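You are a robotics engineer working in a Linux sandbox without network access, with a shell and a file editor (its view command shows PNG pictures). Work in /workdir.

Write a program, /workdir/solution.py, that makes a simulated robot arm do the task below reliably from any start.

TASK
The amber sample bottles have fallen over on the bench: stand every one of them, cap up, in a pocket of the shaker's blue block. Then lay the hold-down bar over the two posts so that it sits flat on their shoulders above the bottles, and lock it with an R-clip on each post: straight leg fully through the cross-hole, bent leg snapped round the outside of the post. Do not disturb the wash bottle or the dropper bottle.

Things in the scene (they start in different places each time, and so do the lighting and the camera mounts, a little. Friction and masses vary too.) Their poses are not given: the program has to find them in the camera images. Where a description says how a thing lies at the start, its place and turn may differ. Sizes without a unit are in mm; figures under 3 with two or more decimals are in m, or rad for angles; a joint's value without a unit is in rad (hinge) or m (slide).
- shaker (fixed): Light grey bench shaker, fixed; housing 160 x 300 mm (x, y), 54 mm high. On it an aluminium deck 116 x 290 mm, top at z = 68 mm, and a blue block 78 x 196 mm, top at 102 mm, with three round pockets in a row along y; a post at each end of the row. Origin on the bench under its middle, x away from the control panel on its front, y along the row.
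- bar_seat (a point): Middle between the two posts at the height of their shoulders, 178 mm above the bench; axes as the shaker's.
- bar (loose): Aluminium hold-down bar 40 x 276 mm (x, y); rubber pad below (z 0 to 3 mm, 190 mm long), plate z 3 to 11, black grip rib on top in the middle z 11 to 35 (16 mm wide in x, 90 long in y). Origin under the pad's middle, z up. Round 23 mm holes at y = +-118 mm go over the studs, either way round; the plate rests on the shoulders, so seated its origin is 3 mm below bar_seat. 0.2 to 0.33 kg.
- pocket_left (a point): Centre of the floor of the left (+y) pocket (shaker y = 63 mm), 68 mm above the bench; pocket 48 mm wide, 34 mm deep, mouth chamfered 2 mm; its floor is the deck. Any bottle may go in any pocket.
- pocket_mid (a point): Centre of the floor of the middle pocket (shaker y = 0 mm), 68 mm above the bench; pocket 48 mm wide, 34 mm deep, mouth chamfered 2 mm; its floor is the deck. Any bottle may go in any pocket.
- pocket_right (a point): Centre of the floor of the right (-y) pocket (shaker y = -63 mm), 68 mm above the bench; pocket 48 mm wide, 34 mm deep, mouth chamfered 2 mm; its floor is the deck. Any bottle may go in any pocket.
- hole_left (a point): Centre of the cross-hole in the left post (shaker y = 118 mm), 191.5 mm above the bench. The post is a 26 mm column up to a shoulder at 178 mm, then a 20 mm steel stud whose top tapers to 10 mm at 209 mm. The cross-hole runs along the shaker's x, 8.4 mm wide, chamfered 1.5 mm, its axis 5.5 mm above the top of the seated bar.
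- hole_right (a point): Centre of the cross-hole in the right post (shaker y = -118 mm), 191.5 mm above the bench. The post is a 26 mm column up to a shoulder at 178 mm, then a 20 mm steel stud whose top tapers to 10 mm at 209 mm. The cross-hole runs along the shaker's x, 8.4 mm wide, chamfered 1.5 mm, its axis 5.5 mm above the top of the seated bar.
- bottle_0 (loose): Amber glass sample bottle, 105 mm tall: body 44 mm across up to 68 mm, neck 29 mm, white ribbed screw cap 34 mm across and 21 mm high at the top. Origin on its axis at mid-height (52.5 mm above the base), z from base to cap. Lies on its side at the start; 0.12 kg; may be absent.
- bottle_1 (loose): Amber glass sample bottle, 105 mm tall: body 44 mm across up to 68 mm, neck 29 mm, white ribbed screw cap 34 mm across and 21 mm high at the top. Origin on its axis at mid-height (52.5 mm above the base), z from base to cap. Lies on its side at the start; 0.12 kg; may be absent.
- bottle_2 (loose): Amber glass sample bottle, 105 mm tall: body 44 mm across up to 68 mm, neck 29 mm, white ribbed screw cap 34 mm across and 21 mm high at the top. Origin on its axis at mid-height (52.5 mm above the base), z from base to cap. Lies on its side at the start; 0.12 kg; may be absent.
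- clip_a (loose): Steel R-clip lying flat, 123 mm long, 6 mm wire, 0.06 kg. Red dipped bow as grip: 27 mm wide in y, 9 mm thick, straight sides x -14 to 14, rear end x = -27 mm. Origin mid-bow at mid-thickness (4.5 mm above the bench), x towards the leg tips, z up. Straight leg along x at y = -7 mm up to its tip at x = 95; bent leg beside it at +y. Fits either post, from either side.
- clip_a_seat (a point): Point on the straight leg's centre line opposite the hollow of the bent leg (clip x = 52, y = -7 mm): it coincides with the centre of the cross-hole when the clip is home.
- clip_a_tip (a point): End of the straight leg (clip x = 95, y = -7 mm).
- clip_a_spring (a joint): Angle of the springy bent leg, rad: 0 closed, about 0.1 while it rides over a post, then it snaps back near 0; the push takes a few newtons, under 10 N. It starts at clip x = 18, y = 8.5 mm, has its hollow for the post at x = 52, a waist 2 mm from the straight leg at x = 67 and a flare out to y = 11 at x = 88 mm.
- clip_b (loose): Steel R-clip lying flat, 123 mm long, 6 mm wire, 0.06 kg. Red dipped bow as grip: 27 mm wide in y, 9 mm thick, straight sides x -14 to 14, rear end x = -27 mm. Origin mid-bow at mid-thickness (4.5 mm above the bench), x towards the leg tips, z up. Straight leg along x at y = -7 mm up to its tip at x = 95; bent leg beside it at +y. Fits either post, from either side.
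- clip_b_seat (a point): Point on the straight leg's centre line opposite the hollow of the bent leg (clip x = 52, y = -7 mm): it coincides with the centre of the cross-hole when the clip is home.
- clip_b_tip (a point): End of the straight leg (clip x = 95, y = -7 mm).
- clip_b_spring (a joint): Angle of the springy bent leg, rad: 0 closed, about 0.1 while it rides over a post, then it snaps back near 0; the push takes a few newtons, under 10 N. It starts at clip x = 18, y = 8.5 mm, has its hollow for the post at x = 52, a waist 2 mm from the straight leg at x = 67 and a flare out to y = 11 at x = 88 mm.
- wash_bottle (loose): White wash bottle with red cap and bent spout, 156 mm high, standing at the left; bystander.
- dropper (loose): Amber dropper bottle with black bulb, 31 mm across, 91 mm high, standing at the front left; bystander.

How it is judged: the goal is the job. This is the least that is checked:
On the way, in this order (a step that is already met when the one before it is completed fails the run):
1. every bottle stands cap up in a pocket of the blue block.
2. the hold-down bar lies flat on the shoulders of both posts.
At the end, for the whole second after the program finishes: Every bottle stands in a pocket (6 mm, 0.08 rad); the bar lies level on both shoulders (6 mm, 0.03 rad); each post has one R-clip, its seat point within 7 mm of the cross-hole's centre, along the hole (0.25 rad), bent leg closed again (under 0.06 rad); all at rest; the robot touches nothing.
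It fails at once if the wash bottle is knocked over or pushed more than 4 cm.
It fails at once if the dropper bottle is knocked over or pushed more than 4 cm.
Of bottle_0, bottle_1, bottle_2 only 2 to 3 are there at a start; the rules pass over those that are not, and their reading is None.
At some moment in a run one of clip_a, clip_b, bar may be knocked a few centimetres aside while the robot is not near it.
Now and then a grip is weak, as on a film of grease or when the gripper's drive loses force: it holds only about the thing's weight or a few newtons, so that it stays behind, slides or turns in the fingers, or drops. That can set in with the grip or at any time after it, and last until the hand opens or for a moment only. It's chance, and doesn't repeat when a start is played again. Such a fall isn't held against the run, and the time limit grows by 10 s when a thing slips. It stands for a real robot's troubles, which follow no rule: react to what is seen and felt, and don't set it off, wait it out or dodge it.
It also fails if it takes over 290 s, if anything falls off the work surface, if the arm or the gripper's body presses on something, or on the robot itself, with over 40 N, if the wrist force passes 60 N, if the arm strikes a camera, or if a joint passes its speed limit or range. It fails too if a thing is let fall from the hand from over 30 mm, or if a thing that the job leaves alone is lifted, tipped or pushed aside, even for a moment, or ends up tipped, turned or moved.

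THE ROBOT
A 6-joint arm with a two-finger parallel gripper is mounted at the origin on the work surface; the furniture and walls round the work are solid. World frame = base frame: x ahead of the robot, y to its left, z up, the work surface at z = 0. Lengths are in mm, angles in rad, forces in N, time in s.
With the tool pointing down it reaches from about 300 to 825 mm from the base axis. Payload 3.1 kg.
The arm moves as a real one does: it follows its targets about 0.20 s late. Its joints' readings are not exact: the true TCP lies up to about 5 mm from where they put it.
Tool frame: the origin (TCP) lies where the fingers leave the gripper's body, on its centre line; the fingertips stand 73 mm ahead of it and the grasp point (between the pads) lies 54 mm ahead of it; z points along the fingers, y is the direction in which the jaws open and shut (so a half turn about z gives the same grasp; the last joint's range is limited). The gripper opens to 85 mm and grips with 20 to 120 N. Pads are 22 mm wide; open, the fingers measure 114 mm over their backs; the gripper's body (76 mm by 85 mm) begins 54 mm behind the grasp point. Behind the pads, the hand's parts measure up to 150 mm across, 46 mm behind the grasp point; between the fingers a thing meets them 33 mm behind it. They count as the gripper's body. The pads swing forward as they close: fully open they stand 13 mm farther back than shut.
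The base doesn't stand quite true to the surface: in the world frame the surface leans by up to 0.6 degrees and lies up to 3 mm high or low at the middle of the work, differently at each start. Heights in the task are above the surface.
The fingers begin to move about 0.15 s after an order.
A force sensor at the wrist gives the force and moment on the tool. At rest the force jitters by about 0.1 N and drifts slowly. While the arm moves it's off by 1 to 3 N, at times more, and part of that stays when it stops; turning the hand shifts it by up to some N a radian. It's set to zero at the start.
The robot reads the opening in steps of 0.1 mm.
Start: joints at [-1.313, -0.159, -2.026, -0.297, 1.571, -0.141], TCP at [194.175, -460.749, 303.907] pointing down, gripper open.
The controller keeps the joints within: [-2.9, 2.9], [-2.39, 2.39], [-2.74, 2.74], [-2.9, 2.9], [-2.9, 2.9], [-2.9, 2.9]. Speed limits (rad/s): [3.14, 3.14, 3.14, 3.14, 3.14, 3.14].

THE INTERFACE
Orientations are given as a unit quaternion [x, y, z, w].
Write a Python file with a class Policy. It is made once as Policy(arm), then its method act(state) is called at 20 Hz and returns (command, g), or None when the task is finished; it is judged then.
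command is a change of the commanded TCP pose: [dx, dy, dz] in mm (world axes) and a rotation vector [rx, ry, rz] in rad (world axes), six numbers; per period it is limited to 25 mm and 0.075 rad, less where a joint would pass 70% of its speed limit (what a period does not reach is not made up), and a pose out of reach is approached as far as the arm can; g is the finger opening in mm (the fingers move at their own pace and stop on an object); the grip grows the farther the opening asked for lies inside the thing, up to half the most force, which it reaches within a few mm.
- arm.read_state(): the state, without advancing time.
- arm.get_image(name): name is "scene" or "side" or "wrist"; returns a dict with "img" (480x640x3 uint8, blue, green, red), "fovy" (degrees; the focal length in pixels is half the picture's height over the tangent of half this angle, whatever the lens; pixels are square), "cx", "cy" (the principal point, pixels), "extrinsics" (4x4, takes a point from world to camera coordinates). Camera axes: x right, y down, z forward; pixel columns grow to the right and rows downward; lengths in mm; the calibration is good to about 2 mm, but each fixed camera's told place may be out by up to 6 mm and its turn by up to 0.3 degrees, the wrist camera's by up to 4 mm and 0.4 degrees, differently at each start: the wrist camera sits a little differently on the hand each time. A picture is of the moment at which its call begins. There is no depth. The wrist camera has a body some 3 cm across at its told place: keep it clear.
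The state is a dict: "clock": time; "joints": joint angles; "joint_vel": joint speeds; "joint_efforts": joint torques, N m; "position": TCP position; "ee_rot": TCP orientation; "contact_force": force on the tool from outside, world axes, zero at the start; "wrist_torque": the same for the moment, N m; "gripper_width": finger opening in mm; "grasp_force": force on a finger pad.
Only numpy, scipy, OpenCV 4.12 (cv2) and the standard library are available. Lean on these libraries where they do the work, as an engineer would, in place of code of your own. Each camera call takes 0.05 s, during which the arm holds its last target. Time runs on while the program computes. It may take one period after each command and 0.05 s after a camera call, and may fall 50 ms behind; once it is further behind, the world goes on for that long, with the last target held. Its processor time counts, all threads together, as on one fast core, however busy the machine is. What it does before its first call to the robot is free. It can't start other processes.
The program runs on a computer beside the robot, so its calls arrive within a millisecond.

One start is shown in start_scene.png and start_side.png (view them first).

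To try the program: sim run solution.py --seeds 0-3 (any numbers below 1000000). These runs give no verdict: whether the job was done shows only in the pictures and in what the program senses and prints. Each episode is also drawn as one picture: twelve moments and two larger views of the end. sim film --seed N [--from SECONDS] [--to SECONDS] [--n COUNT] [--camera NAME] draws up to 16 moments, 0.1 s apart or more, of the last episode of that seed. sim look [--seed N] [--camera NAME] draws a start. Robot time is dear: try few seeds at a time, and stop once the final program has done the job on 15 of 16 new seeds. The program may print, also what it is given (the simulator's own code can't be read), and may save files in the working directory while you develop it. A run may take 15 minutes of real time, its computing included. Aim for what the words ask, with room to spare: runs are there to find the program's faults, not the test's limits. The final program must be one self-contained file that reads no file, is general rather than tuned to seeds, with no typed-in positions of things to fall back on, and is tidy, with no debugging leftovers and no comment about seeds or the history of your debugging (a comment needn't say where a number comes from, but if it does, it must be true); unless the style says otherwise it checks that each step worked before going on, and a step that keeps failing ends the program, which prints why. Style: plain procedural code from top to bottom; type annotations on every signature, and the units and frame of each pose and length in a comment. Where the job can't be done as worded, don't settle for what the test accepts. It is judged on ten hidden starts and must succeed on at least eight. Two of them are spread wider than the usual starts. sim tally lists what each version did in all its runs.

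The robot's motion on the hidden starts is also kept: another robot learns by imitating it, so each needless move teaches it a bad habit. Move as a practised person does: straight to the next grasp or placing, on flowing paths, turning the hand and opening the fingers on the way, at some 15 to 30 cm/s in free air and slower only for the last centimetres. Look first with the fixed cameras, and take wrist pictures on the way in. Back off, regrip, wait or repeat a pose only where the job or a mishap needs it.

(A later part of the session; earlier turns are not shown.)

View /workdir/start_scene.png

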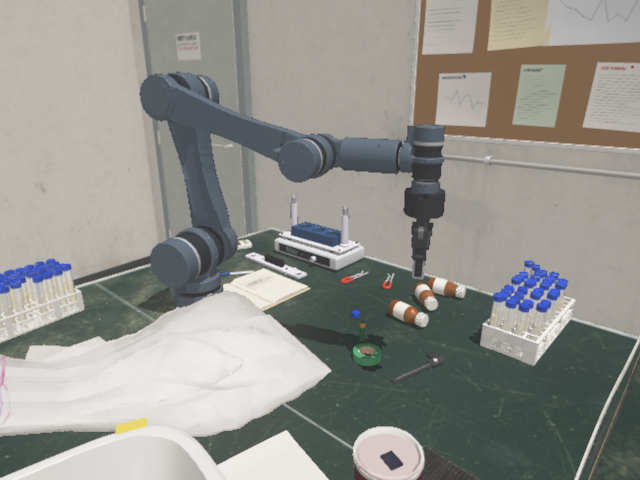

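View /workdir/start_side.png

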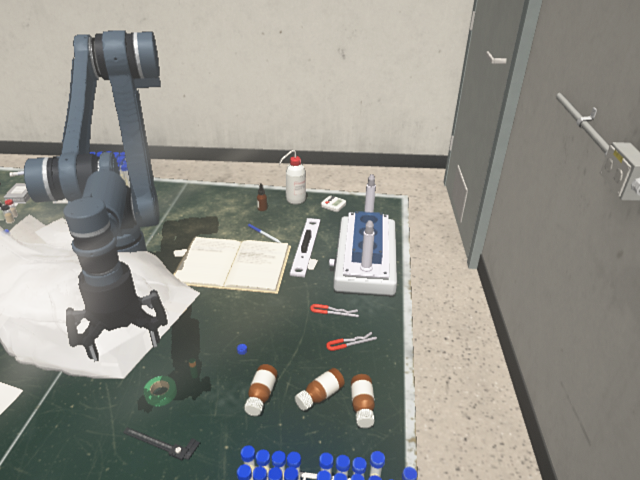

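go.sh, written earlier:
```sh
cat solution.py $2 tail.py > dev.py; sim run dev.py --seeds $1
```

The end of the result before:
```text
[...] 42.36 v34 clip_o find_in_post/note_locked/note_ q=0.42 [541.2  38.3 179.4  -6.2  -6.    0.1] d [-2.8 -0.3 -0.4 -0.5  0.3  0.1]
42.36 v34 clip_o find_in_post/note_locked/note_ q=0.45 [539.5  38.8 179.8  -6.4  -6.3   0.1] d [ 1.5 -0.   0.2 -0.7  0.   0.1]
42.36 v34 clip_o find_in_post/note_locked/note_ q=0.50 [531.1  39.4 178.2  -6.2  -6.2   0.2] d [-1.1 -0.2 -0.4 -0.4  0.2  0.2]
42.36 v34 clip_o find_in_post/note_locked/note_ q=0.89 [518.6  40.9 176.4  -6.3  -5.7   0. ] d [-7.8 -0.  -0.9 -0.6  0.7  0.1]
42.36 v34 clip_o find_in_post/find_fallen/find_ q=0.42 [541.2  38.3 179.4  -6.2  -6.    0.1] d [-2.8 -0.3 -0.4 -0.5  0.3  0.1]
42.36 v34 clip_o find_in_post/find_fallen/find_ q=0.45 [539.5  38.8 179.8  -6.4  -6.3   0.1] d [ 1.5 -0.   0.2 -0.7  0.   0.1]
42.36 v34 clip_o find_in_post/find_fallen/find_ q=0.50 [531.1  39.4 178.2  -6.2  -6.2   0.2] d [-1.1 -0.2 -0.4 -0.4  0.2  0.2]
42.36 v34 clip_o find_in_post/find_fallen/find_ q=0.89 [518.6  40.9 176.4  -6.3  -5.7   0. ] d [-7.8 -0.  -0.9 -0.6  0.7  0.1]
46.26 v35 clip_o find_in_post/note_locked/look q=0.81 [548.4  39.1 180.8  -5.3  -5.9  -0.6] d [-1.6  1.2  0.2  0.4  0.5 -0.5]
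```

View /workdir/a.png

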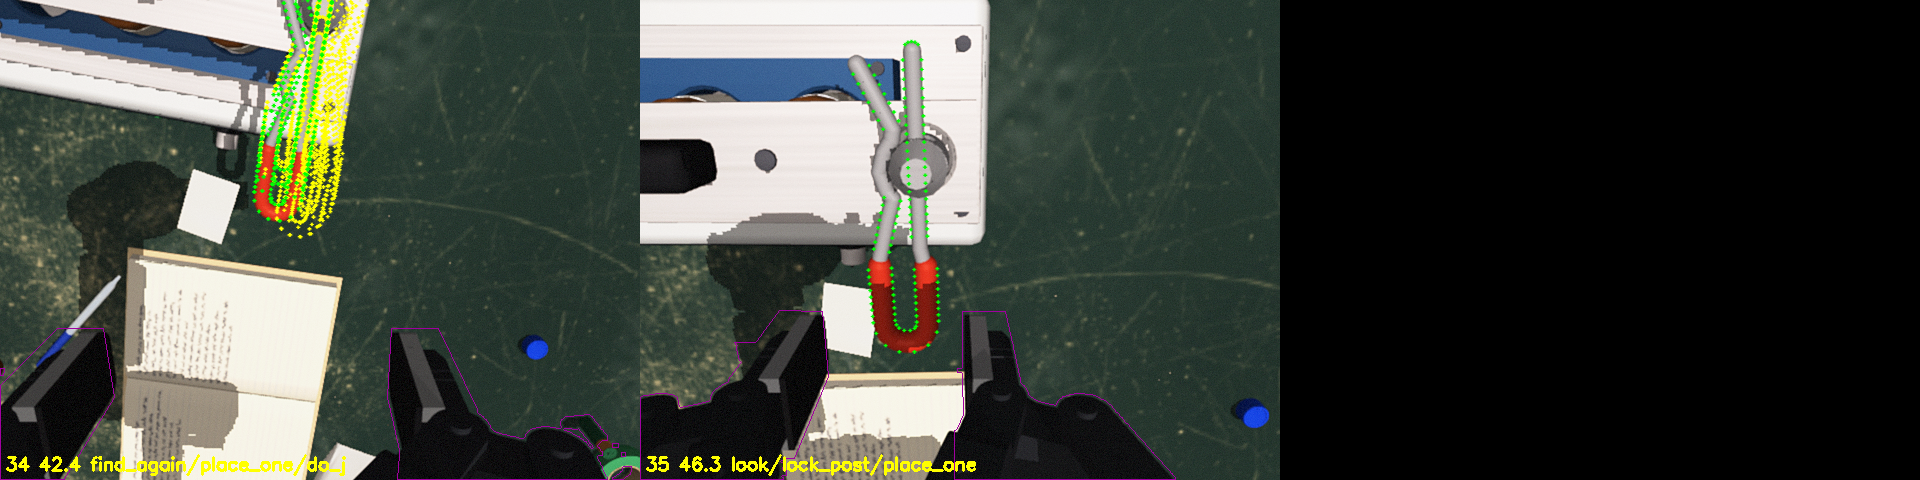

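```bash
cd /workdir && awk 'length>120' solution.py; python3 -m pyflakes solution.py; wc -l solution.py; sed -n 1,420p solution.py
```

```bash
cd /workdir && sed -n 420,860p solution.py
```

```bash
cd /workdir && sed -n 860,1260p solution.py
```

```bash
cd /workdir && sed -n 1260,1700p solution.py; cat go.sh
```

```text
1661 solution.py
"""Load the shaker: stand the bottles in its block, lay the bar on its posts and lock it with two R-clips.

Lengths are in mm, angles in rad, forces in N and times in s throughout.
A "pose" is a 4x4 matrix from a thing's own frame to the world frame, unless its comment names another frame.
The "hand frame" has the tool's axes and its origin at the grasp point.
A "stance" is the hand's [x, y, z, yaw, tilt, roll]: the grasp point in the world frame, the heading of the
camera's side of the hand, the swing of the fingers from straight down towards that side, and the sideways lean.
A "rod" is a row of two end points and a radius: a capsule that stands in for a thing when room is judged.
"""
from collections.abc import Callable, Generator, Sequence
from dataclasses import dataclass, field, replace
from itertools import product
from typing import Any

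import cv2
import numpy as np
from scipy.spatial.distance import cdist
from scipy.spatial.transform import Rotation

cv2.setNumThreads(1)
Array = np.ndarray
Step = Generator[tuple[Array, float], None, Any]  # yields a command and a finger opening (mm) each period
X, Y, Z = np.eye(3)

# The robot.
PERIOD = 0.05  # s
START_STANCE = np.array([194.175, -460.749, 249.907, -1.172, 0.0, 0.0])  # the controller's first target
SHOULDER_HEIGHT, UPPER_ARM, FOREARM, WRIST_LINK = 234.23, 338.05, 356.35, 207.65  # mm, fitted to the readings
SIDE_OFFSET, WRIST_TO_TCP = 70.29, 159.91  # mm, fitted to the readings
SPANS = (158.0, 687.0)  # mm; the least and the most that upper arm and forearm are asked to span together
TCP_TO_GRASP = 54.0  # mm along the fingers
JOINT_LIMITS = np.array([2.78, 2.27, 2.7, 2.78, 2.78, 2.78])  # rad, a little inside the controller's
HAND_BALLS = [(84, 19, -124, 28), (0, 0, -92, 43), (0, 0, -128, 45), (0, 0, -175, 38), (0, 0, -214, 42),
              (0, 0, -255, 40)]  # centre and radius (mm, hand frame): the camera, then the gripper's body and wrist
BASE_ROD = (0, 0, 0, 0, 0, 250, 75)  # mm, world
FARTHEST = 880.0  # mm from the base axis; things are not looked for beyond
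FAST = 300.0  # mm/s, peak speed in free air
TRAVEL_Z = 250.0  # mm, world; height of the grasp point at which the fingers clear the posts
FIRM = 50.0  # N on a pad; a grip with less is weak
TRIES = 6  # of one step before the program ends

# The things, in mm and each in its own frame; a bottle's frame here is at the middle of its base.
POCKET_YS, POST_YS = (63.0, 0.0, -63.0), (118.0, -118.0)
DECK_Z, BLOCK_Z, SHOULDER_Z, HOLE_Z, STUD_Z = 68.0, 102.0, 178.0, 191.5, 209.0
BOTTLE_RADIUS, CAP_MIDDLE = 22.0, 95.0
CLIP_SEAT, CLIP_TIP = np.array([52.0, -7.0, 0.0]), np.array([95.0, -7.0, 0.0])
CLIP_BOW = [(14, 9), (-13.7, 9), (-18.2, 7.8), (-21.5, 4.5), (-22.7, 0), (-21.5, -4.5), (-18.2, -7.8), (-13.7, -9),
            (14, -9)]
CLIP_BENT_LEG = [(19, 8.2), (43, 2), (52.5, 5.9), (67, 0.5), (88, 10.6)]
TUBE_HEIGHT = 128.0  # of the racked test tubes beside the work


class Mishap(Exception):
    """A step didn't work; it may be tried again."""


class Lost(Mishap):
    """A mishap after which the thing has to be looked for."""


class GiveUp(Exception):
    """The job can't go on."""


# ================================================================ geometry

def pose_at(position: Sequence[float] = (0, 0, 0), yaw: float = 0.0, pitch: float = 0.0, roll: float = 0.0) -> Array:
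    """Pose from a position (mm) and turns (rad) about z, the new y and the new x."""
    pose = np.eye(4)
    pose[:3, :3] = Rotation.from_euler("ZYX", [yaw, pitch, roll]).as_matrix()
    pose[:3, 3] = position
    return pose


def carry_points(pose: Array, points: Any) -> Array:
    """Points (mm) of a thing's frame, expressed in the frame that its pose is given in."""
    return np.asarray(points, float) @ pose[:3, :3].T + pose[:3, 3]


def heading(direction: Array) -> float:
    """Angle (rad) of a direction about the vertical."""
    return float(np.arctan2(direction[1], direction[0]))


def wrap(angle: float) -> float:
    """The same angle (rad) within -pi..pi."""
    return (angle + np.pi) % (2 * np.pi) - np.pi


def turn_between(a: Array, b: Array) -> Array:
    """Rotation vector (rad, axes of the frame they are given in) that takes pose a to pose b."""
    return Rotation.from_matrix(b[:3, :3] @ a[:3, :3].T).as_rotvec()


def box_corners(xs: Sequence[float], ys: Sequence[float], zs: Sequence[float]) -> Array:
    """All combinations of the given coordinates (mm), as points."""
    return np.array([(x, y, z) for x in xs for y in ys for z in zs], float)


def ring_points(centre: Sequence[float], radius: float, count: int = 12) -> Array:
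    """Points (mm) on a circle about the z direction."""
    angles = np.linspace(0, 2 * np.pi, count, endpoint=False)
    return np.asarray(centre, float) + radius * np.c_[np.cos(angles), np.sin(angles), 0 * angles]


def fingertip_reach(opening: float) -> float:
    """How far (mm) the fingertips stand ahead of the grasp point at an opening (mm)."""
    return float(np.sqrt(57.15 ** 2 - (opening / 2 - 5.7) ** 2)) - 38.0


# ================================================================ what the things look like
# An edge is a row of a point (mm), the direction along it, the direction out of its colour, and that colour.
# An outline gives the edges that an eye sees; eye and edges are in the thing's own frame.

AMBER, RED, BLUE, PALE, DARK, GREY, TUBE_CAP, SPOT = range(8)  # a spot is merely darker than what is round it


@dataclass
class Shape:
    name: str
    outline: Callable[[Array], Array]
    probes: Array  # rows of a surface point (mm, own frame) and its colour; the first one anchors a search
    rods: Sequence[Sequence[float]]  # mm, own frame
    rest: Array  # pose when it lies on the bench at the origin
    least: float  # share of its edges that must match in a wrist picture for it to be recognised
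    sharp: float  # share from which a picture taken on the move is not too blurred to go by
    width: float = 0.0  # mm between the pads
    play: Sequence[float] = ()  # how far it may sit off in a sound grip, along (mm) and about (rad) its axes


def edge_rows(points: Array, along: Array, outward: Array, colour: int) -> Array:
    """Edges of one colour at some points (mm)."""
    return np.hstack([*np.broadcast_arrays(points, along, outward), np.full((len(points), 1), colour)])


def line_edges(a: Sequence[float], b: Sequence[float], outward: Array, colour: int, step: float) -> Array:
    """Edges every step (mm) of a straight line from a to b (mm)."""
    start, span = np.asarray(a, float), np.subtract(b, a)
    length = np.linalg.norm(span)
    count = max(int(length / step), 1)
    return edge_rows(start + np.outer((np.arange(count) + 0.5) / count, span), span / length, outward, colour)


def ring_edges(centre: Sequence[float], radius: float, colour: int, count: int) -> Array:
    """Edges of a circle (mm) about z with its colour inside."""
    radial = ring_points((0, 0, 0), 1.0, count)
    return edge_rows(np.asarray(centre) + radius * radial, radial[:, [1, 0, 2]] * (-1, 1, 0), radial, colour)


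def facing(edges: Array, eye: Array) -> Array:
    """Whether each edge's outward direction points to the eye's side."""
    return np.sum((eye - edges[:, :3]) * edges[:, 6:9], axis=1) > 0


def sight_crossings(edges: Array, eye: Array, z: float) -> Array:
    """Where (mm, x and y) the lines of sight from the eye to the edges cross the level z (mm)."""
    return eye[:2] + (edges[:, :2] - eye[:2]) * (z - eye[2]) / (edges[:, 2:3] - eye[2])


def tube_edges(a: Sequence[float], b: Sequence[float], radius: float, eye: Array, colour: int) -> Array:
    """The two sides of a cylinder from a to b (mm), as seen from the eye."""
    axis = line_edges(a, b, Z, colour, 3.0)
    along = axis[0, 3:6]
    toward = eye - axis[0, :3] - along * ((eye - axis[0, :3]) @ along)
    distance = max(np.linalg.norm(toward), radius + 1)
    cos = radius / distance
    across = np.cross(along, toward) / distance * np.sqrt(1 - cos ** 2)
    normals = [toward / distance * cos + side * across for side in (1, -1)]
    return np.vstack([edge_rows(axis[:, :3] + radius * normal, along, normal, colour) for normal in normals])


def rectangle_edges(half_x: float, half_y: float, z: float, colour: int, step: float) -> Array:
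    """Edges of a level rectangle (mm) about the origin, short of its corners."""
    x, y = half_x - 2, half_y - 2
    sides = [line_edges((s * half_x, -y, z), (s * half_x, y, z), s * X, colour, step) for s in (1, -1)]
    ends = [line_edges((-x, s * half_y, z), (x, s * half_y, z), s * Y, colour, step / 3) for s in (1, -1)]
    return np.vstack(sides + ends)


def box_edges(half_x: float, half_y: float, low: float, high: float, eye: Array, colour: int, step: float) -> Array:
    """Silhouette of a box (mm) seen from above: the foot of the walls that face the eye, the top of the others."""
    top, foot = (rectangle_edges(half_x, half_y, z, colour, step) for z in (high, low))
    return np.where(facing(top, eye)[:, None], foot, top)


def bottle_outline(eye: Array) -> Array:
    """Edges of a bottle's glass, label and cap, seen from the eye (mm)."""
    bands = ((4, 16, 22.0, AMBER), (21, 52, 22.3, PALE), (57, 67, 22.0, AMBER), (87, 102, 17.2, PALE))
    parts = [tube_edges((0, 0, low), (0, 0, high), radius, eye, colour) for low, high, radius, colour in bands]
    rims = ((1.0, 21.4, AMBER, -1, True), (18.0, 22.3, AMBER, 1, False), (54.0, 22.3, AMBER, -1, False),
            (84.5, 17.0, PALE, -1, False), (104.7, 16.3, PALE, 1, True))
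    for z, radius, colour, way, is_end in rims:
        ring = ring_edges((0, 0, z), radius, colour, 32)
        if is_end and (eye[2] - z) * way > 0:
            parts.append(ring[~facing(ring, eye)])
        else:
            ring = ring[facing(ring, eye)]
            ring[:, 6:9] = way * Z
            parts.append(ring)
    if eye[2] < 105:
        return np.vstack(parts)
    if np.hypot(eye[0], eye[1]) < 0.45 * (eye[2] - 68):
        shoulder = ring_edges((0, 0, 67.5), 22.0, AMBER, 32)
        parts.append(shoulder[~facing(shoulder, eye)])
    edges = np.vstack(parts)
    behind_cap = np.any([np.linalg.norm(sight_crossings(edges, eye, z), axis=1) < 17.5 for z in (85, 95, 105)], axis=0)
    return edges[(edges[:, 2] > 80) | ~behind_cap]


def pocketed_outline(eye: Array) -> Array:
    """Edges of a bottle that show above its pocket, seen from the eye (mm)."""
    edges = bottle_outline(eye)
    return edges[edges[:, 2] > BLOCK_Z - DECK_Z]


def capped_outline(eye: Array) -> Array:
    """Edges of a bottle in a frame at the middle of its cap, seen from the eye (mm)."""
    edges = bottle_outline(eye + Z * CAP_MIDDLE)
    edges[:, 2] -= CAP_MIDDLE
    return edges


def clip_outline(eye: Array) -> Array:
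    """Edges of a clip's bow and legs, seen from the eye (mm)."""
    parts = [tube_edges((25, -7, 0), (91, -7, 0), 3.0, eye, PALE)]
    for wire, radius, colour in ((CLIP_BOW, 4.5, RED), (CLIP_BENT_LEG[:2], 3.0, PALE), (CLIP_BENT_LEG[3:], 3.0, PALE)):
        parts += [tube_edges((*a, 0), (*b, 0), radius, eye, colour) for a, b in zip(wire, wire[1:])]
    tip = ring_edges((92, -7, 0), 3.0, PALE, 16)
    return np.vstack(parts + [tip[tip[:, 6] > 0.5]])


def bar_outline(eye: Array) -> Array:
    """Edges of the bar's plate, rib, holes and screws, seen from the eye (mm)."""
    plate = box_edges(20, 138, 3, 11, eye, PALE, 8.0)
    rounding = 4.5  # mm, of the rib's edges
    rib = box_edges(8, 45, 11 + rounding, 35 - rounding, eye, DARK, 4.0)
    sight = eye - rib[:, :3] + rounding * rib[:, 6:9]
    slope = np.arctan2(-np.sum(sight * rib[:, 6:9], axis=1), sight[:, 2])[:, None]
    rib[:, :3] = eye - sight + rounding * (np.cos(slope) * rib[:, 6:9] + np.sin(slope) * Z)
    parts = [plate[~facing(plate, eye * (0.5, 0.5, 1))], rib]
    for side in (1, -1):
        hole = ring_edges((0, side * 118, 11), 11.5, SPOT, 16)
        parts += [hole[facing(hole, eye)], ring_edges((0, side * 62, 11.5), 4.0, SPOT, 12)]
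    return np.vstack(parts)


def shaker_outline(eye: Array) -> Array:
    """Edges of the shaker's block, pockets and deck screws, seen from the eye (mm)."""
    parts = [box_edges(39, 98, DECK_Z, BLOCK_Z, eye, BLUE, 5.0)]
    for y in POCKET_YS:
        for z, other_z in ((DECK_Z, BLOCK_Z - 2), (BLOCK_Z - 2, DECK_Z)):
            rim = ring_edges((0, y, z), 24.0, BLUE, 24)
            rim[:, 6:9] *= -1
            parts.append(rim[np.linalg.norm(sight_crossings(rim, eye, other_z) - (0, y), axis=1) < 23])
    parts += [ring_edges(screw, 4.0, SPOT, 10) for screw in box_corners((48, -48), (135, -135), (DECK_Z + 1,))]
    return np.vstack(parts)


def pad_edges(opening: float) -> Array:
    """Edges (hand frame) of the grey side faces of the two finger pads at an opening (mm)."""
    end, inner, outer = fingertip_reach(opening) - 4.8, opening / 2 + 1.25, opening / 2 + 6.7
    parts = []
    for s in (1, -1):
        parts += [line_edges((11, s * inner, end - 2), (11, s * inner, end - 28), -s * Y, GREY, 2.0),
                  line_edges((11, s * outer, end - 2), (11, s * outer, end - 28), s * Y, GREY, 2.0),
                  line_edges((11, s * (inner + 0.8), end), (11, s * (outer - 0.8), end), Z, GREY, 0.4)]
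    return np.vstack(parts)


def probe_rows(*groups: tuple[Any, int]) -> Array:
    """Probes from groups of points (mm), each with its colour."""
    return np.vstack([np.c_[points, np.full(len(points), colour)] for points, colour in groups])


def bottle_band(heights: Sequence[float], radius: float) -> Array:
    """Points (mm) on a bottle's -x side, which is up when it lies."""
    return np.array([(-radius * np.cos(a), radius * np.sin(a), z) for z in heights for a in (0, 0.6, -0.6)])


BOTTLE = Shape(
    "bottle", bottle_outline,
    probe_rows((bottle_band((63, 58), 22), AMBER), (bottle_band((23, 36, 49), 22), PALE),
               (bottle_band((13, 6), 22), AMBER), (bottle_band((76,), 17), AMBER), (bottle_band((89, 100), 17), PALE)),
    [(0, 0, 15, 0, 0, 66, 22), (0, 0, 80, 0, 0, 92, 18)],
    pose_at((0, 0, BOTTLE_RADIUS), 0, np.pi / 2), 0.45, 0.66, 34.0, (1.5, 1.5, 1.5, 0.01, 0.015, 1e-4))
CLIP = Shape(
    "clip", clip_outline,
    probe_rows((box_corners((0, -12, 12), (9, -9), (0,)), RED), ([(-22.5, 0, 0)], RED),
               (box_corners((26, 40, 55, 70, 80, 89), (-7,), (0,)), PALE),
               ([(28, 6, 0), (52, 5.5, 0), (80, 7, 0), (87, 10, 0)], PALE)),
    [(-22, y, 0, 91, y, 0, 4.5) for y in (9, -9)],
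    pose_at((0, 0, 4.5)), 0.55, 0.88, 27.0, (2, 1, 0.3, 0.003, 0.003, 0.02))
BAR = Shape(
    "bar", bar_outline,
    probe_rows(([(0, 85, 11)], PALE), ([(0, 25, 33)], DARK),
               (box_corners((14, -14), (-75, -100, 100, 75), (11,)), PALE),
               (box_corners((0,), (0, -20, 39, -39), (33,)), DARK), (box_corners((0,), (-100, 135, -135), (11,)), PALE),
               (box_corners((15, -15), (53, -53), (11,)), PALE), (box_corners((32, -32), (0, 60, -60), (11,)), DARK)),
    [(x, -132, 6, x, 132, 6, 6) for x in (14, 0, -14)] + [(0, -37, 27, 0, 37, 27, 8)],
    pose_at(), 0.65, 0.82, 16.0, (0.7, 2, 1, 0.005, 0.003, 0.005))
SHAKER = Shape(
    "shaker", shaker_outline,
    probe_rows((box_corners((-32, 32), (0, 40, -40, 78, -78), (BLOCK_Z,)), BLUE),
               (box_corners((-54, 54), (0, 80, -80), (83,)), PALE),
               (box_corners((-22, 22), (92, -92), (BLOCK_Z,)), BLUE),
               (box_corners((-28, 28), (122, -122), (88,)), PALE)),
    [(0, y, low, 0, y, high, radius) for y in POST_YS for low, high, radius in ((60, 172, 13), (180, 199, 10))]
    + [(x, -88, 88, x, 88, 88, 16) for x in (-26, 0, 26)] + [(x, -125, 38, x, 125, 38, 32) for x in (-52, 0, 52)],
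    pose_at(), 0.5, 0.84)


# ================================================================ finding things in pictures

@dataclass
class View:
    image: Array  # blue, green, red
    lens: Array  # 3x3 camera matrix, pixels
    camera: Array  # pose of the camera
    hidden: Array  # 1 on pixels where something known is in the way
    hand: Array | None = None  # in wrist pictures, the pose of the hand frame


def ramp(value: Array, low: float, high: float) -> Array:
    """0 at the value `low`, 1 at `high`, and linear between."""
    return np.clip((value - low) / (high - low), 0, 1)


def colour_match(pixels: Array, colour: int) -> Array:
    """How well (0..1) pixels match one of the colours; ratios are used so that shadows matter little."""
    blue, green, red = np.moveaxis(pixels.astype(np.float32), -1, 0)
    total = blue + green + red + 30
    if colour == DARK:
        return ramp(total, 290, 200)
    if colour in (BLUE, TUBE_CAP):
        coolness = (blue - green) / total
        return ramp(coolness, 0.04, 0.10) if colour == BLUE else ramp(coolness, 0.24, 0.30)
    warmth = (red - green) / total
    if colour == PALE:
        level = np.minimum(blue, red)  # in shadow, only its neutral hue tells a pale thing from the green bench
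        return ramp(level + 40 * ramp(warmth, -0.03, -0.01), 60, 120) * ramp(level, 35, 55) * ramp(warmth, 0.11, 0.06)
    if colour == GREY:
        return ramp(red, 35, 55) * ramp(warmth, -0.05, -0.02)
    redness = ramp((green - blue) / np.maximum(red - blue, 1), 0.27, 0.17)
    if colour == AMBER:
        return ramp(warmth, 0.06, 0.12) * (1 - redness)
    return ramp(warmth, 0.12, 0.22) * redness


def project(view: View, points: Array) -> Array:
    """Pixels (column, row) of world points (mm)."""
    rays = (points - view.camera[:3, 3]) @ (view.camera[:3, :3] @ view.lens.T)
    return rays[..., :2] / np.maximum(rays[..., 2:], 1.0)


def back_project(view: View, pixels: Array, height: float) -> Array:
    """World points (mm) at a height (mm) that the pixels (column, row) look at."""
    rays = np.c_[pixels, np.ones(len(pixels))] @ np.linalg.inv(view.lens).T @ view.camera[:3, :3].T
    eye = view.camera[:3, 3]
    return eye + rays * ((height - eye[2]) / np.minimum(rays[:, 2:], -1e-3))


def in_sight(view: View, pixels: Array) -> Array:
    """Whether each pixel (column, row) lies in the picture and is not hidden."""
    columns, rows = np.clip(np.rint(pixels), 0, (639, 479)).astype(int).T
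    return (columns > 2) & (columns < 637) & (rows > 2) & (rows < 477) & (view.hidden[rows, columns] == 0)


def masked(view: View, solids: Sequence[Array]) -> View:
    """The view with convex solids, each given by its corners (mm, world), marked as in the way."""
    hidden = view.hidden.copy()
    for corners in solids:
        cv2.fillConvexPoly(hidden, cv2.convexHull(np.clip(project(view, corners), -4000, 4000).astype(np.int32)), 1)
    return replace(view, hidden=hidden)


def colours_at(view: View, points: Array, colour: int, unseen: float) -> Array:
    """How well the picture shows a colour at world points (mm); `unseen` for those that are out of sight."""
    pixels = project(view, points)
    seen = in_sight(view, pixels)
    columns, rows = np.rint(pixels[seen]).astype(int).T
    match = np.full(len(points), unseen)
    match[seen] = colour_match(view.image[rows, columns], colour)
    return match


def search(view: View, shape: Shape, rest: Array, yaws: Array, grid: float, within: tuple[float, float],
           least: float) -> list[Array]:
    """Rough poses, best first, at which at least the share `least` of a shape's probes show their colour.

    Tried is the pose `rest`, turned about the vertical by the yaws (rad) and moved on a grid (mm) by up to
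    `within` (mm, world x and y)."""
    anchor = shape.probes[0, :3]
    steps = [np.arange(-most, most + 1, grid) for most in (*within, 0)]
    spots = carry_points(rest, anchor) + np.stack(np.meshgrid(*steps), -1).reshape(-1, 3)
    spots = spots[np.hypot(spots[:, 0], spots[:, 1]) < FARTHEST]
    spots = spots[colours_at(view, spots, int(shape.probes[0, 3]), 0.0) > 0.5]
    turns = Rotation.from_rotvec(np.outer(yaws, Z)).as_matrix() @ rest[:3, :3]
    turn = np.repeat(np.arange(len(turns)), len(spots))
    origins = np.tile(spots, (len(turns), 1)) - (turns @ anchor)[turn]
    misses = np.zeros(len(turn))
    for count, probe in enumerate(shape.probes[1:]):
        misses += 1 - colours_at(view, origins + (turns @ probe[:3])[turn], int(probe[3]), 0.6)
        alive = misses < (1 - least) * min(len(shape.probes), 4 + 2 * count)
        turn, origins, misses = turn[alive], origins[alive], misses[alive]
    anchors, found = origins + (turns @ anchor)[turn], []
    while len(misses) and np.isfinite(misses.min()) and len(found) < 12:
        first = misses.argmin()
        same = cdist(anchors, origins[first] + shape.probes[:, :3] @ turns[turn[first]].T).min(axis=1) < 22
        same &= np.cos(yaws[turn] - yaws[turn[first]]) > 0.9
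        best = same & (misses < misses[first] + 0.5)
        pose = pose_at(origins[best].mean(axis=0))
        pose[:3, :3] = Rotation.from_matrix(turns[turn[best]]).mean().as_matrix()
        found.append(pose)
        misses[same] = np.inf
    return found


def find_edges(view: View, pixels: Array, normals: Array, colours: Array, reach: int) -> Array:
    """Distance (pixels) along each normal to where its colour ends; nan if it doesn't within reach (pixels)."""
    offsets = np.arange(-reach - 3, reach + 4)
```

```text
    offsets = np.arange(-reach - 3, reach + 4)
    samples = (pixels[:, None] + offsets[None, :, None] * normals[:, None]).astype(np.float32)
    strip = cv2.remap(view.image, samples, None, cv2.INTER_LINEAR, borderMode=cv2.BORDER_REPLICATE).astype(np.float32)
    match = np.zeros(strip.shape[:2], np.float32)
    for colour in np.unique(colours):
        own = strip[colours == colour]
        match[colours == colour] = -2 * np.log(own[..., 1] + 40) if colour == SPOT else colour_match(own, int(colour))
    inside, outside = (match[:, 1:-5] + match[:, 2:-4]) / 2, (match[:, 4:-2] + match[:, 5:-1]) / 2
    drop = np.minimum(inside - outside, 1.0)
    if view.hand is not None and reach <= 6:  # close up, pale on pale still shows as a step in brightness
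        step = ramp(np.abs(strip[:, 2:-4, 1] - strip[:, 4:-2, 1]), 8, 30) * ramp(inside, 0.2, 0.6)
        drop = np.where((colours == PALE)[:, None], np.maximum(drop, 0.55 * step), drop)
    best = np.argmax(drop * (1 - 0.3 * np.abs(offsets[3:-3]) / reach), axis=1)
    rows, window = np.arange(len(pixels)), best[:, None] + np.arange(6)
    change = np.sum(np.diff(strip, axis=1) ** 2, axis=2)[rows[:, None], window] + 1e-3
    distance = np.sum(change * (offsets[window] + 0.5), axis=1) / change.sum(axis=1)
    return np.where(drop[rows, best] > 0.4, distance, np.nan)


def fit(view: View, outline: Callable[[Array], Array], guess: Array, spread: Sequence[float],
        reaches: Sequence[int] = (12, 6, 3, 2)) -> tuple[Array, float]:
    """Pose that lays an outline on the picture's edges, and the share of its visible edges that then match.

    The spread says how far the guessed pose may be out along (mm) and about (rad) the thing's own axes.
    The edges are sought anew in each round, within that round's reach (pixels)."""
    edges = outline(carry_points(np.linalg.inv(guess), view.camera[:3, 3]))
    spread, change, pose, share = np.asarray(spread, float), np.zeros(6), guess, 0.0
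    for reach in reaches:
        points, axes = carry_points(pose, edges[:, :3]), pose[:3, :3].T
        pixels = project(view, points)
        along, outward = (project(view, points + 0.1 * edges[:, i:i + 3] @ axes) - pixels for i in (3, 6))
        normals = along[:, ::-1] * (1, -1) / (np.linalg.norm(along, axis=1, keepdims=True) + 1e-9)
        normals *= np.sign(np.sum(normals * outward, axis=1, keepdims=True))
        seen = np.flatnonzero(in_sight(view, pixels))
        if len(seen) < 12:
            return guess, 0.0
        misses = find_edges(view, pixels[seen], normals[seen], edges[seen, 9], reach)
        used, misses = seen[np.isfinite(misses)], misses[np.isfinite(misses)]
        own = edges[used, :3]
        motions = np.stack([0 * own + axis for axis in (X, Y, Z)] + [np.cross(axis, own) for axis in (X, Y, Z)])
        shifts = (project(view, points[used] + 1e-3 * motions @ axes) - pixels[used]) / 1e-3
        slopes = np.sum(shifts * normals[used], axis=2).T * spread
        step = np.zeros(6)
        for tolerance in (reach, reach / 2, reach / 4, reach / 4):
            weighted = slopes.T / (1 + ((misses - slopes @ step) / tolerance) ** 2) ** 2 / (reach / 2) ** 2
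            step = np.linalg.solve(weighted @ slopes + np.eye(6), weighted @ misses - change)
        change = change + step
        pose = guess @ pose_at((change * spread)[:3], *(change * spread)[:2:-1])
        share = np.sum(np.abs(misses - slopes @ step) < 1.2) / len(seen)
    return pose, float(share)


def best_of(fits: Sequence[tuple[Array, float]]) -> tuple[Array, float]:
    """The pose with the largest share of matching edges, and that share; 0 if there are none."""
    return max(fits, key=lambda pair: pair[1], default=(np.eye(4), 0.0))


# ================================================================ kinematics and room

def hand_pose(stance: Array) -> Array:
    """Pose of the hand frame in a stance."""
    return pose_at(stance[:3], stance[3], -stance[4], stance[5] + np.pi)


def stance_of(hand: Array) -> Array:
    """Stance of a hand pose, its yaw counted so that the last joint stays within half a turn."""
    yaw, pitch, roll = Rotation.from_matrix(hand[:3, :3]).as_euler("ZYX")
    ahead = heading(hand[:3, 3]) - 0.12
    return np.array([*hand[:3, 3], ahead + wrap(yaw - ahead), -pitch, wrap(roll - np.pi)])


def stance_for(pose: Array, held: Array) -> Array:
    """Stance in which a thing that sits at `held` (pose in the hand frame) has a given pose."""
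    return stance_of(pose @ np.linalg.inv(held))


def shifted(stance: Array, offset: Array) -> Array:
    """The stance moved by an offset (mm, world axes)."""
    return stance + np.r_[offset, 0, 0, 0]


def raised(stance: Array, height: float) -> Array:
    """The stance with its grasp point at a height (mm, world)."""
    return np.r_[stance[:2], height, stance[3:]]


def solve_arm(hand: Array) -> tuple[Array, Array]:
    """Joint angles (rad; nan if out of reach) for a hand pose, and the 4th and 5th joints' places (mm, world)."""
    wrist = hand[:3, 3] - (TCP_TO_GRASP + WRIST_TO_TCP) * hand[:3, 2]
    base = heading(wrist) - np.arcsin(SIDE_OFFSET / max(np.hypot(*wrist[:2]), SIDE_OFFSET))
    out, left = np.array([np.cos(base), np.sin(base), 0]), np.array([-np.sin(base), np.cos(base), 0])
    pitch = np.arctan2(-hand[2, 2], hand[:3, 2] @ out)
    link = np.sin(pitch) * out + np.cos(pitch) * Z
    fourth = wrist - WRIST_LINK * link
    radial, rise = fourth @ out, fourth[2] - SHOULDER_HEIGHT
    cos = (radial ** 2 + rise ** 2 - UPPER_ARM ** 2 - FOREARM ** 2) / (2 * UPPER_ARM * FOREARM)
    bend = np.arccos(cos) if abs(cos) < 0.97 else np.nan
    shoulder = np.arctan2(radial, rise) - np.arctan2(FOREARM * np.sin(bend), UPPER_ARM + FOREARM * cos)
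    joints = [base, shoulder, -bend, pitch - shoulder - bend, np.arccos(-hand[:3, 2] @ left),
              np.arctan2(-link @ hand[:3, 1], link @ hand[:3, 0])]
    return np.array(joints), np.array([fourth, wrist])


def in_reach(stance: Array) -> Array:
    """The stance, moved in or out if the arm would otherwise be stretched or folded too far."""
    for _ in range(6):
        fourth = solve_arm(hand_pose(stance))[1][0] - Z * SHOULDER_HEIGHT
        span = np.sqrt(fourth @ fourth - SIDE_OFFSET ** 2)
        excess = span - np.clip(span, *SPANS)
        if abs(excess) < 0.1:
            break
        stance = shifted(stance, -excess * fourth * (1, 1, 0) / np.hypot(*fourth[:2]))
    return stance


def rods_of(shape: Shape, pose: Array) -> Array:
    """A shape's rods (mm) in the frame that its pose is given in."""
    rods = np.asarray(shape.rods, float)
    return np.c_[carry_points(pose, rods[:, :3]), carry_points(pose, rods[:, 3:6]), rods[:, 6]]


def finger_balls(opening: float) -> Array:
    """Rows of centre and radius (mm, hand frame) that fill the fingers and their links at an opening (mm)."""
    y, tip = opening / 2, fingertip_reach(opening)
    one = np.array([(7, y + 4, tip - 4, 4), (7, y + 4, tip - 14, 4), (7, y + 4, tip - 25, 4), (0, y + 8, tip - 14, 7),
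                    (3, y + 9, tip - 28, 8), (13, y + 7.5, tip - 45, 7), (7, y + 25.5, tip - 51, 7),
                    (7, 0.65 * y + 40, tip - 76, 8), (7, 61, -85, 8)])
    return np.vstack([one * (sx, sy, 1, 1) for sx in (1, -1) for sy in (1, -1)])


def load_balls(shape: Shape, held: Array) -> Array:
    """Rows of centre and radius (mm, hand frame) that fill a thing at `held` (pose in the hand frame)."""
    rods = rods_of(shape, held)
    return np.linspace(rods[:, [0, 1, 2, 6]], rods[:, 3:], 14).reshape(-1, 4)


def room_at(stance: Array, balls: Array, rods: Array) -> float:
    """Least room (mm) in a stance between rods (world) and the hand, camera, wrist or balls (hand frame).

    The bench counts for all but the balls. A stance that the arm can't take has much less than none."""
    hand = hand_pose(stance)
    joints, (fourth, wrist) = solve_arm(hand)
    if not np.all(np.abs(joints) < JOINT_LIMITS):
        return -100.0
    parts = np.vstack([balls, HAND_BALLS])
    centres = np.vstack([carry_points(hand, parts[:, :3]), (fourth + wrist) / 2, fourth])
    radii = np.r_[parts[:, 3], 50, 75]
    spans, offsets = rods[:, 3:6] - rods[:, :3], centres[:, None] - rods[:, :3]
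    shares = np.clip(np.sum(offsets * spans, axis=-1) / np.sum(spans ** 2, axis=-1), 0, 1)
    gaps = np.linalg.norm(offsets - shares[..., None] * spans, axis=-1) - rods[:, 6] - radii[:, None]
    return float(min(gaps.min(), (centres[:, 2] - radii)[len(balls):].min() - 10))


# ================================================================ motion
# Smooth strokes, each a change of stance, are added up; one that starts before the last has ended rounds the corner.

Stroke = tuple[Array, float, float]  # change of stance, duration (s), end time (s)


@dataclass
class Grip:
    shape: Shape
    held: Array  # pose of the thing in the hand frame
    width: float  # mm between the pads
    taken: Array  # stance in which it was gripped
    slackened: bool = False  # the pads have lost force at some moment, so the thing may have moved between them


@dataclass
class Robot:
    arm: Any
    state: dict[str, Any] = field(default_factory=dict)
    stance: Array = field(default_factory=START_STANCE.copy)  # as last commanded
    goal: Array = field(default_factory=START_STANCE.copy)  # stance in which the strokes under way end
    strokes: list[Stroke] = field(default_factory=list)
    time: float = 0.0  # s on the strokes' clock
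    opening: float = 85.0  # mm, as ordered
    grip: Grip | None = None
    told_mount: Array | None = None  # pose of the wrist camera in the hand frame, as told
    mount: Array | None = None  # the same as measured


def hand_now(robot: Robot) -> Array:
    """Pose of the hand frame by the joints' readings."""
    hand = np.eye(4)
    hand[:3, :3] = Rotation.from_quat(robot.state["ee_rot"]).as_matrix()
    hand[:3, 3] = robot.state["position"] + TCP_TO_GRASP * hand[:3, 2]
    return hand


def stance_at(goal: Array, strokes: Sequence[Stroke], time: float) -> Array:
    """Stance at a time (s) on the way to the goal stance."""
    stance = goal.copy()
    for change, duration, end in strokes:
        left = min(max(end - time, 0.0) / duration, 1.0)
        stance -= change * left ** 2 * (3 - 2 * left)
    return in_reach(stance)


def time_left(robot: Robot) -> float:
    """Time (s) until the strokes under way have ended."""
    return max((end - robot.time for _, _, end in robot.strokes), default=0.0)


def halt(robot: Robot) -> None:
    """Drops the strokes under way and stays in the stance last commanded."""
    robot.strokes, robot.goal = [], robot.stance.copy()


def pull_back(robot: Robot, target: Array) -> Step:
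    """Drops the strokes under way and goes to a stance as fast as the controller allows."""
    robot.strokes, robot.goal = [(target - robot.stance, PERIOD, robot.time + PERIOD)], target.copy()
    yield from run_until(robot, 0.0)


def tick(robot: Robot) -> Step:
    """One period of the strokes, slowed where the controller would cut it short; watches for bumps and drops."""
    before = hand_pose(robot.stance)
    joints, lapse = solve_arm(before)[0], PERIOD
    for _ in range(8):
        time = robot.time + lapse
        stance = stance_at(robot.goal, robot.strokes, time)
        after = hand_pose(stance)
        shift = after[:3, 3] - before[:3, 3] - TCP_TO_GRASP * (after[:3, 2] - before[:3, 2])  # mm, of the TCP
        turn = turn_between(before, after)
        load = np.nanmax([np.linalg.norm(shift) / 23, np.linalg.norm(turn) / 0.072,
                          *np.abs(solve_arm(after)[0] - joints) / 0.098])
        if load <= 1:
            break
        lapse /= 1.03 * load
    robot.time, robot.stance = time, stance
    robot.strokes = [stroke for stroke in robot.strokes if stroke[2] > time]
    yield np.r_[shift, turn], robot.opening
    force = robot.state["contact_force"]
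    if np.linalg.norm(force) > 32 and force @ shift < -15:
        yield from pull_back(robot, np.r_[hand_now(robot)[:3, 3] + 8 * force / np.linalg.norm(force), stance[3:]])
        raise Mishap("the hand bumped into something")
    if robot.grip and robot.state["gripper_width"] < robot.grip.width - 5.5:
        grip, robot.grip = robot.grip, None
        if np.linalg.norm(hand_now(robot)[:3, 3] - grip.taken[:3]) < 45:
            raise Mishap(f"the {grip.shape.name} stayed behind")
        raise Lost(f"the {grip.shape.name} slipped out of the fingers")
    if robot.grip and robot.state["grasp_force"] < FIRM:
        robot.grip.slackened = True


def stroke_to(robot: Robot, target: Array, speed: float) -> Stroke:
    """The stroke, starting now, from the present goal to a target stance at a peak speed (mm/s)."""
    change = target - robot.goal
    length, angle = np.linalg.norm(change[:3]), np.linalg.norm(change[3:])
    duration = max(1.5 * length / speed, 1.5 * angle / 1.45, np.sqrt(6 * length / 1500), np.sqrt(angle), 0.15)
    return change, duration, robot.time + duration


def start_stroke(robot: Robot, target: Array, speed: float) -> None:
    """Sets off for a target stance at a peak speed (mm/s), on top of the strokes under way."""
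    robot.strokes.append(stroke_to(robot, target, speed))
    robot.goal = target.copy()


def run_until(robot: Robot, lead: float) -> Step:
    """Goes on until the strokes have only `lead` (s) left."""
    while time_left(robot) > lead + 1e-6:
        yield from tick(robot)


def glide(robot: Robot, target: Array, speed: float = FAST, lead: float = 0.0) -> Step:
    """Moves to a stance, and returns `lead` (s) before the end so that the next move can flow out of this one."""
    start_stroke(robot, target, speed)
    yield from run_until(robot, lead)


def moving_balls(robot: Robot) -> Array:
    """Rows of centre and radius (mm, hand frame) that fill the fingers and what they hold."""
    balls = finger_balls(max(robot.opening, robot.state["gripper_width"]))
    return np.vstack([balls, load_balls(robot.grip.shape, robot.grip.held)]) if robot.grip else balls


def rooms_along(stops: Sequence[Array], balls: Array, rods: Array) -> Array:
    """Room (mm) between balls (hand frame) and rods (world) all along the straight way through some stances."""
    way = np.vstack([np.linspace(a, b, 16) for a, b in zip(stops, stops[1:])])
    return np.array([room_at(in_reach(stance), balls, rods) for stance in way])


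def way_is_clear(robot: Robot, stops: Sequence[Array], rods: Array) -> bool:
    """Whether going on in straight lines through some stances leaves the hand and its load room among rods (world)."""
    rooms = rooms_along([robot.goal, *stops], moving_balls(robot), rods)
    return rooms.min() > min(18.0, rooms[0] - 1, rooms[-1] - 1)


def cut_corner(robot: Robot, target: Array, rods: Array, speed: float = FAST) -> Step:
    """Sets off for a stance as soon as the rounded corner leaves the hand and its load room among rods (world)."""
    balls = moving_balls(robot)
    wanted = min(12.0, *(room_at(in_reach(stance), balls, rods) - 1 for stance in (robot.goal, target)))
    while robot.strokes:
        strokes = robot.strokes + [stroke_to(robot, target, speed)]
        times = robot.time + time_left(robot) * np.linspace(0.3, 1, 6)
        if all(room_at(stance_at(target, strokes, time), balls, rods) > wanted for time in times):
            break
        yield from tick(robot)
    start_stroke(robot, target, speed)


def catch_up(robot: Robot, within: float | Sequence[float], point: Sequence[float] = (0, 0, 0)) -> Step:
    """Goes on until a point (mm, hand frame) of the lagging hand is near where it is sent.

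    `within` says how near (mm): one distance, or one for each world axis."""
    for _ in range(int(time_left(robot) / PERIOD) + 16):
        behind = carry_points(hand_pose(robot.goal), point) - carry_points(hand_now(robot), point)
        if np.linalg.norm(behind / within) < 1:
            return
        yield from tick(robot)


def feel_way(robot: Robot, target: Array, speed: float, limit: float, rest: Array, early: float = 0.6) -> Step:
    """Moves straight to a stance, yielding to side forces, until something resists with more than `limit` (N).

    `rest` is the wrist force without contact (N, world axes). Returns how far short (mm) the hand was stopped;
    0 if it comes within `early` (mm) unhindered."""
    way = (target[:3] - robot.goal[:3]) / np.linalg.norm(target[:3] - robot.goal[:3])
    start_stroke(robot, target, speed)
    for _ in range(int(time_left(robot) / PERIOD) + 14):
        force, place = robot.state["contact_force"] - rest, hand_now(robot)[:3, 3]
        short, sideways = (robot.goal[:3] - place) @ way, force - way * (force @ way)
        size = np.linalg.norm(sideways)
        if -force @ way > limit or size > 20:
            yield from pull_back(robot, shifted(robot.stance, way * ((place - robot.stance[:3]) @ way)))
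            return max(short, 0.1)
        if short < early:
            return 0.0
        if size > 3:
            robot.goal[:3] += sideways * (size - 3) / size * 0.4 * PERIOD
        yield from tick(robot)
    return max(short, 0.1)


def close_on(robot: Robot, width: float) -> Step:
    """Grips a thing of a width (mm); returns whether the fingers hold it firmly."""
    robot.opening, widths = width - 8, []
    while len(widths) < 6 or (abs(widths[-1] - widths[-2]) > 0.25 and len(widths) < 30):
        yield from tick(robot)
        widths.append(robot.state["gripper_width"])
    return abs(widths[-1] + 1.5 - width) < 3 and robot.state["grasp_force"] > FIRM


def let_go(robot: Robot, opening: float) -> Step:
    """Opens the fingers to a width (mm) and waits until they are nearly there."""
    robot.grip, robot.opening = None, opening
    for _ in range(20):
        if robot.state["gripper_width"] > opening - 8:
            return
        yield from tick(robot)


# ================================================================ looking

@dataclass
class Bench:
    shaker: Array  # pose
    rack: Array  # rods (world) round the racked test tubes
    loose: dict[str, list[Array]] = field(default_factory=dict)  # by name, poses of the things still to be fetched
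    fetching: Array | None = None  # pose at which the thing now being fetched was last seen lying
    filled: list[float] = field(default_factory=list)  # y (mm, shaker frame) of the pockets that hold a bottle
    bar_seated: bool = False
    clipped: list[Array] = field(default_factory=list)  # poses of the clips that are home
    shaker_measured: bool = False  # by the wrist camera


def take_view(robot: Robot, name: str) -> View:
    """A picture: from the wrist with the measured mount and the fingers masked, from the others without haze."""
    shot = robot.arm.get_image(name)
    focal = 240 / np.tan(np.radians(shot["fovy"]) / 2)
    lens = np.array([[focal, 0, shot["cx"]], [0, focal, shot["cy"]], [0, 0, 1]])
    view = View(shot["img"], lens, np.linalg.inv(shot["extrinsics"]), np.zeros((480, 640), np.uint8))
    if name != "wrist":
        haze = float(np.percentile(view.image[::4, ::4].min(axis=2), 1))
        return replace(view, image=cv2.subtract(view.image, (haze, haze, haze)))
    if robot.mount is None:
        return view
    view.hand = view.camera @ np.linalg.inv(robot.told_mount)
    view.camera = view.hand @ robot.mount
    y, tip = robot.state["gripper_width"] / 2, fingertip_reach(robot.state["gripper_width"])
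    links = [box_corners((-21, 21), (s * (y - 3), s * (y + 38)), (tip - 38, tip - 70)) for s in (1, -1)]
    black = cv2.dilate(cv2.inRange(view.image, (0, 0, 0), (40, 40, 40)), np.ones((5, 5), np.uint8))
    view.hidden = masked(view, [carry_points(view.hand, link) for link in links]).hidden & black
    pads = [box_corners((-12, 12), (s * (y - 0.5), s * (y + 13)), (tip - 4, tip - 40)) for s in (1, -1)]
    return masked(view, [carry_points(view.hand, pad) for pad in pads])


def look(robot: Robot, test: Callable[[View], Any]) -> Step:
    """What a test finds in a wrist picture taken on the move or, if that is nothing, in a sharper one at rest."""
    found = test(take_view(robot, "wrist"))
    if not found:
        yield from catch_up(robot, 5)
        found = test(take_view(robot, "wrist"))
    return found


def measure_mount(robot: Robot) -> None:
    """Finds how the wrist camera really sits on the hand from where it sees the finger pads."""
    view, hand, pads = take_view(robot, "wrist"), hand_now(robot), pad_edges(robot.state["gripper_width"])
    seen, share = best_of([fit(view, lambda eye: pads, hand @ pose_at(start), (3, 3, 3, 0.004, 0.004, 0.004),
                               (10, 6, 3, 2)) for start in box_corners((-2.5, 2.5), (-1.5, 1.5), (0,))])
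    robot.told_mount = np.linalg.inv(hand) @ view.camera
    robot.mount = np.linalg.inv(seen) @ view.camera if share > 0.6 else robot.told_mount


def survey(view: View, shape: Shape, yaws: Array, grid: float, least: float) -> list[tuple[Array, float]]:
    """Poses and edge shares of the things of a shape that a fixed camera sees resting on the bench within reach.

    They are tried at the yaws (rad) on a grid (mm), and the share `least` of their probes must match."""
    upward = np.abs(shape.rest[2, :3])
    spread = np.r_[15 * (1 - upward) + 0.01, 0.1 * upward + 1e-4]
    found = search(view, shape, pose_at((FARTHEST - 330, 0, 0)) @ shape.rest, yaws, grid, (330, 600), least)
    fits = [fit(view, shape.outline, pose, spread, (6, 4, 3, 2) if shape is SHAKER else (3, 2)) for pose in found]
    distinct, taken = [], np.empty((0, 3))
    for pose, share in sorted(fits, key=lambda pair: -pair[1]):
        points = carry_points(pose, shape.probes[:, :3])
        if np.all(np.linalg.norm(taken - points[0], axis=1) > 16):
            distinct.append((pose, share))
            taken = np.vstack([taken, points])
    return distinct


def survey_loose(view: View, bench: Bench, shape: Shape) -> list[Array]:
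    """Poses, surest first, of the bottles, the clips or the bar that a fixed camera sees lying on the bench."""
    solids = [box_corners((-70, 70), (-140, 140), (20, DECK_Z)), box_corners((-30, 30), (-100, 100), (DECK_Z, 175))]
    solids = [carry_points(bench.shaker, solid) for solid in solids]
    solids += [carry_points(pose, box_corners((-45, 110), (-30, 30), (-20, 20))) for pose in bench.clipped]
    settings = {"bottle": (180, 10, 6, 0.85), "clip": (180, 4, 3, 0.8), "bar": (90, 3, 6, 0.8)}
    turn, step, grid, least = settings[shape.name]  # degrees, degrees, mm, share
    fits = survey(masked(view, solids), shape, np.radians(np.arange(-turn, turn, step)), grid, least)
    return [pose for pose, share in fits if share > (0.38 if shape is CLIP else 0.5)]


def survey_rack(view: View) -> Array:
    """Upright rods (world) at the blue caps of racked test tubes; a single loose cap doesn't count."""
    caps = np.zeros((480, 640), np.uint8)
    caps[::2, ::2] = colour_match(view.image[::2, ::2], TUBE_CAP) > 0.5
    _, labels, stats, _ = cv2.connectedComponentsWithStats(cv2.dilate(caps, np.ones((11, 11), np.uint8)))
    rows, columns = np.nonzero(caps & (stats[labels, cv2.CC_STAT_AREA] > 1500))
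```

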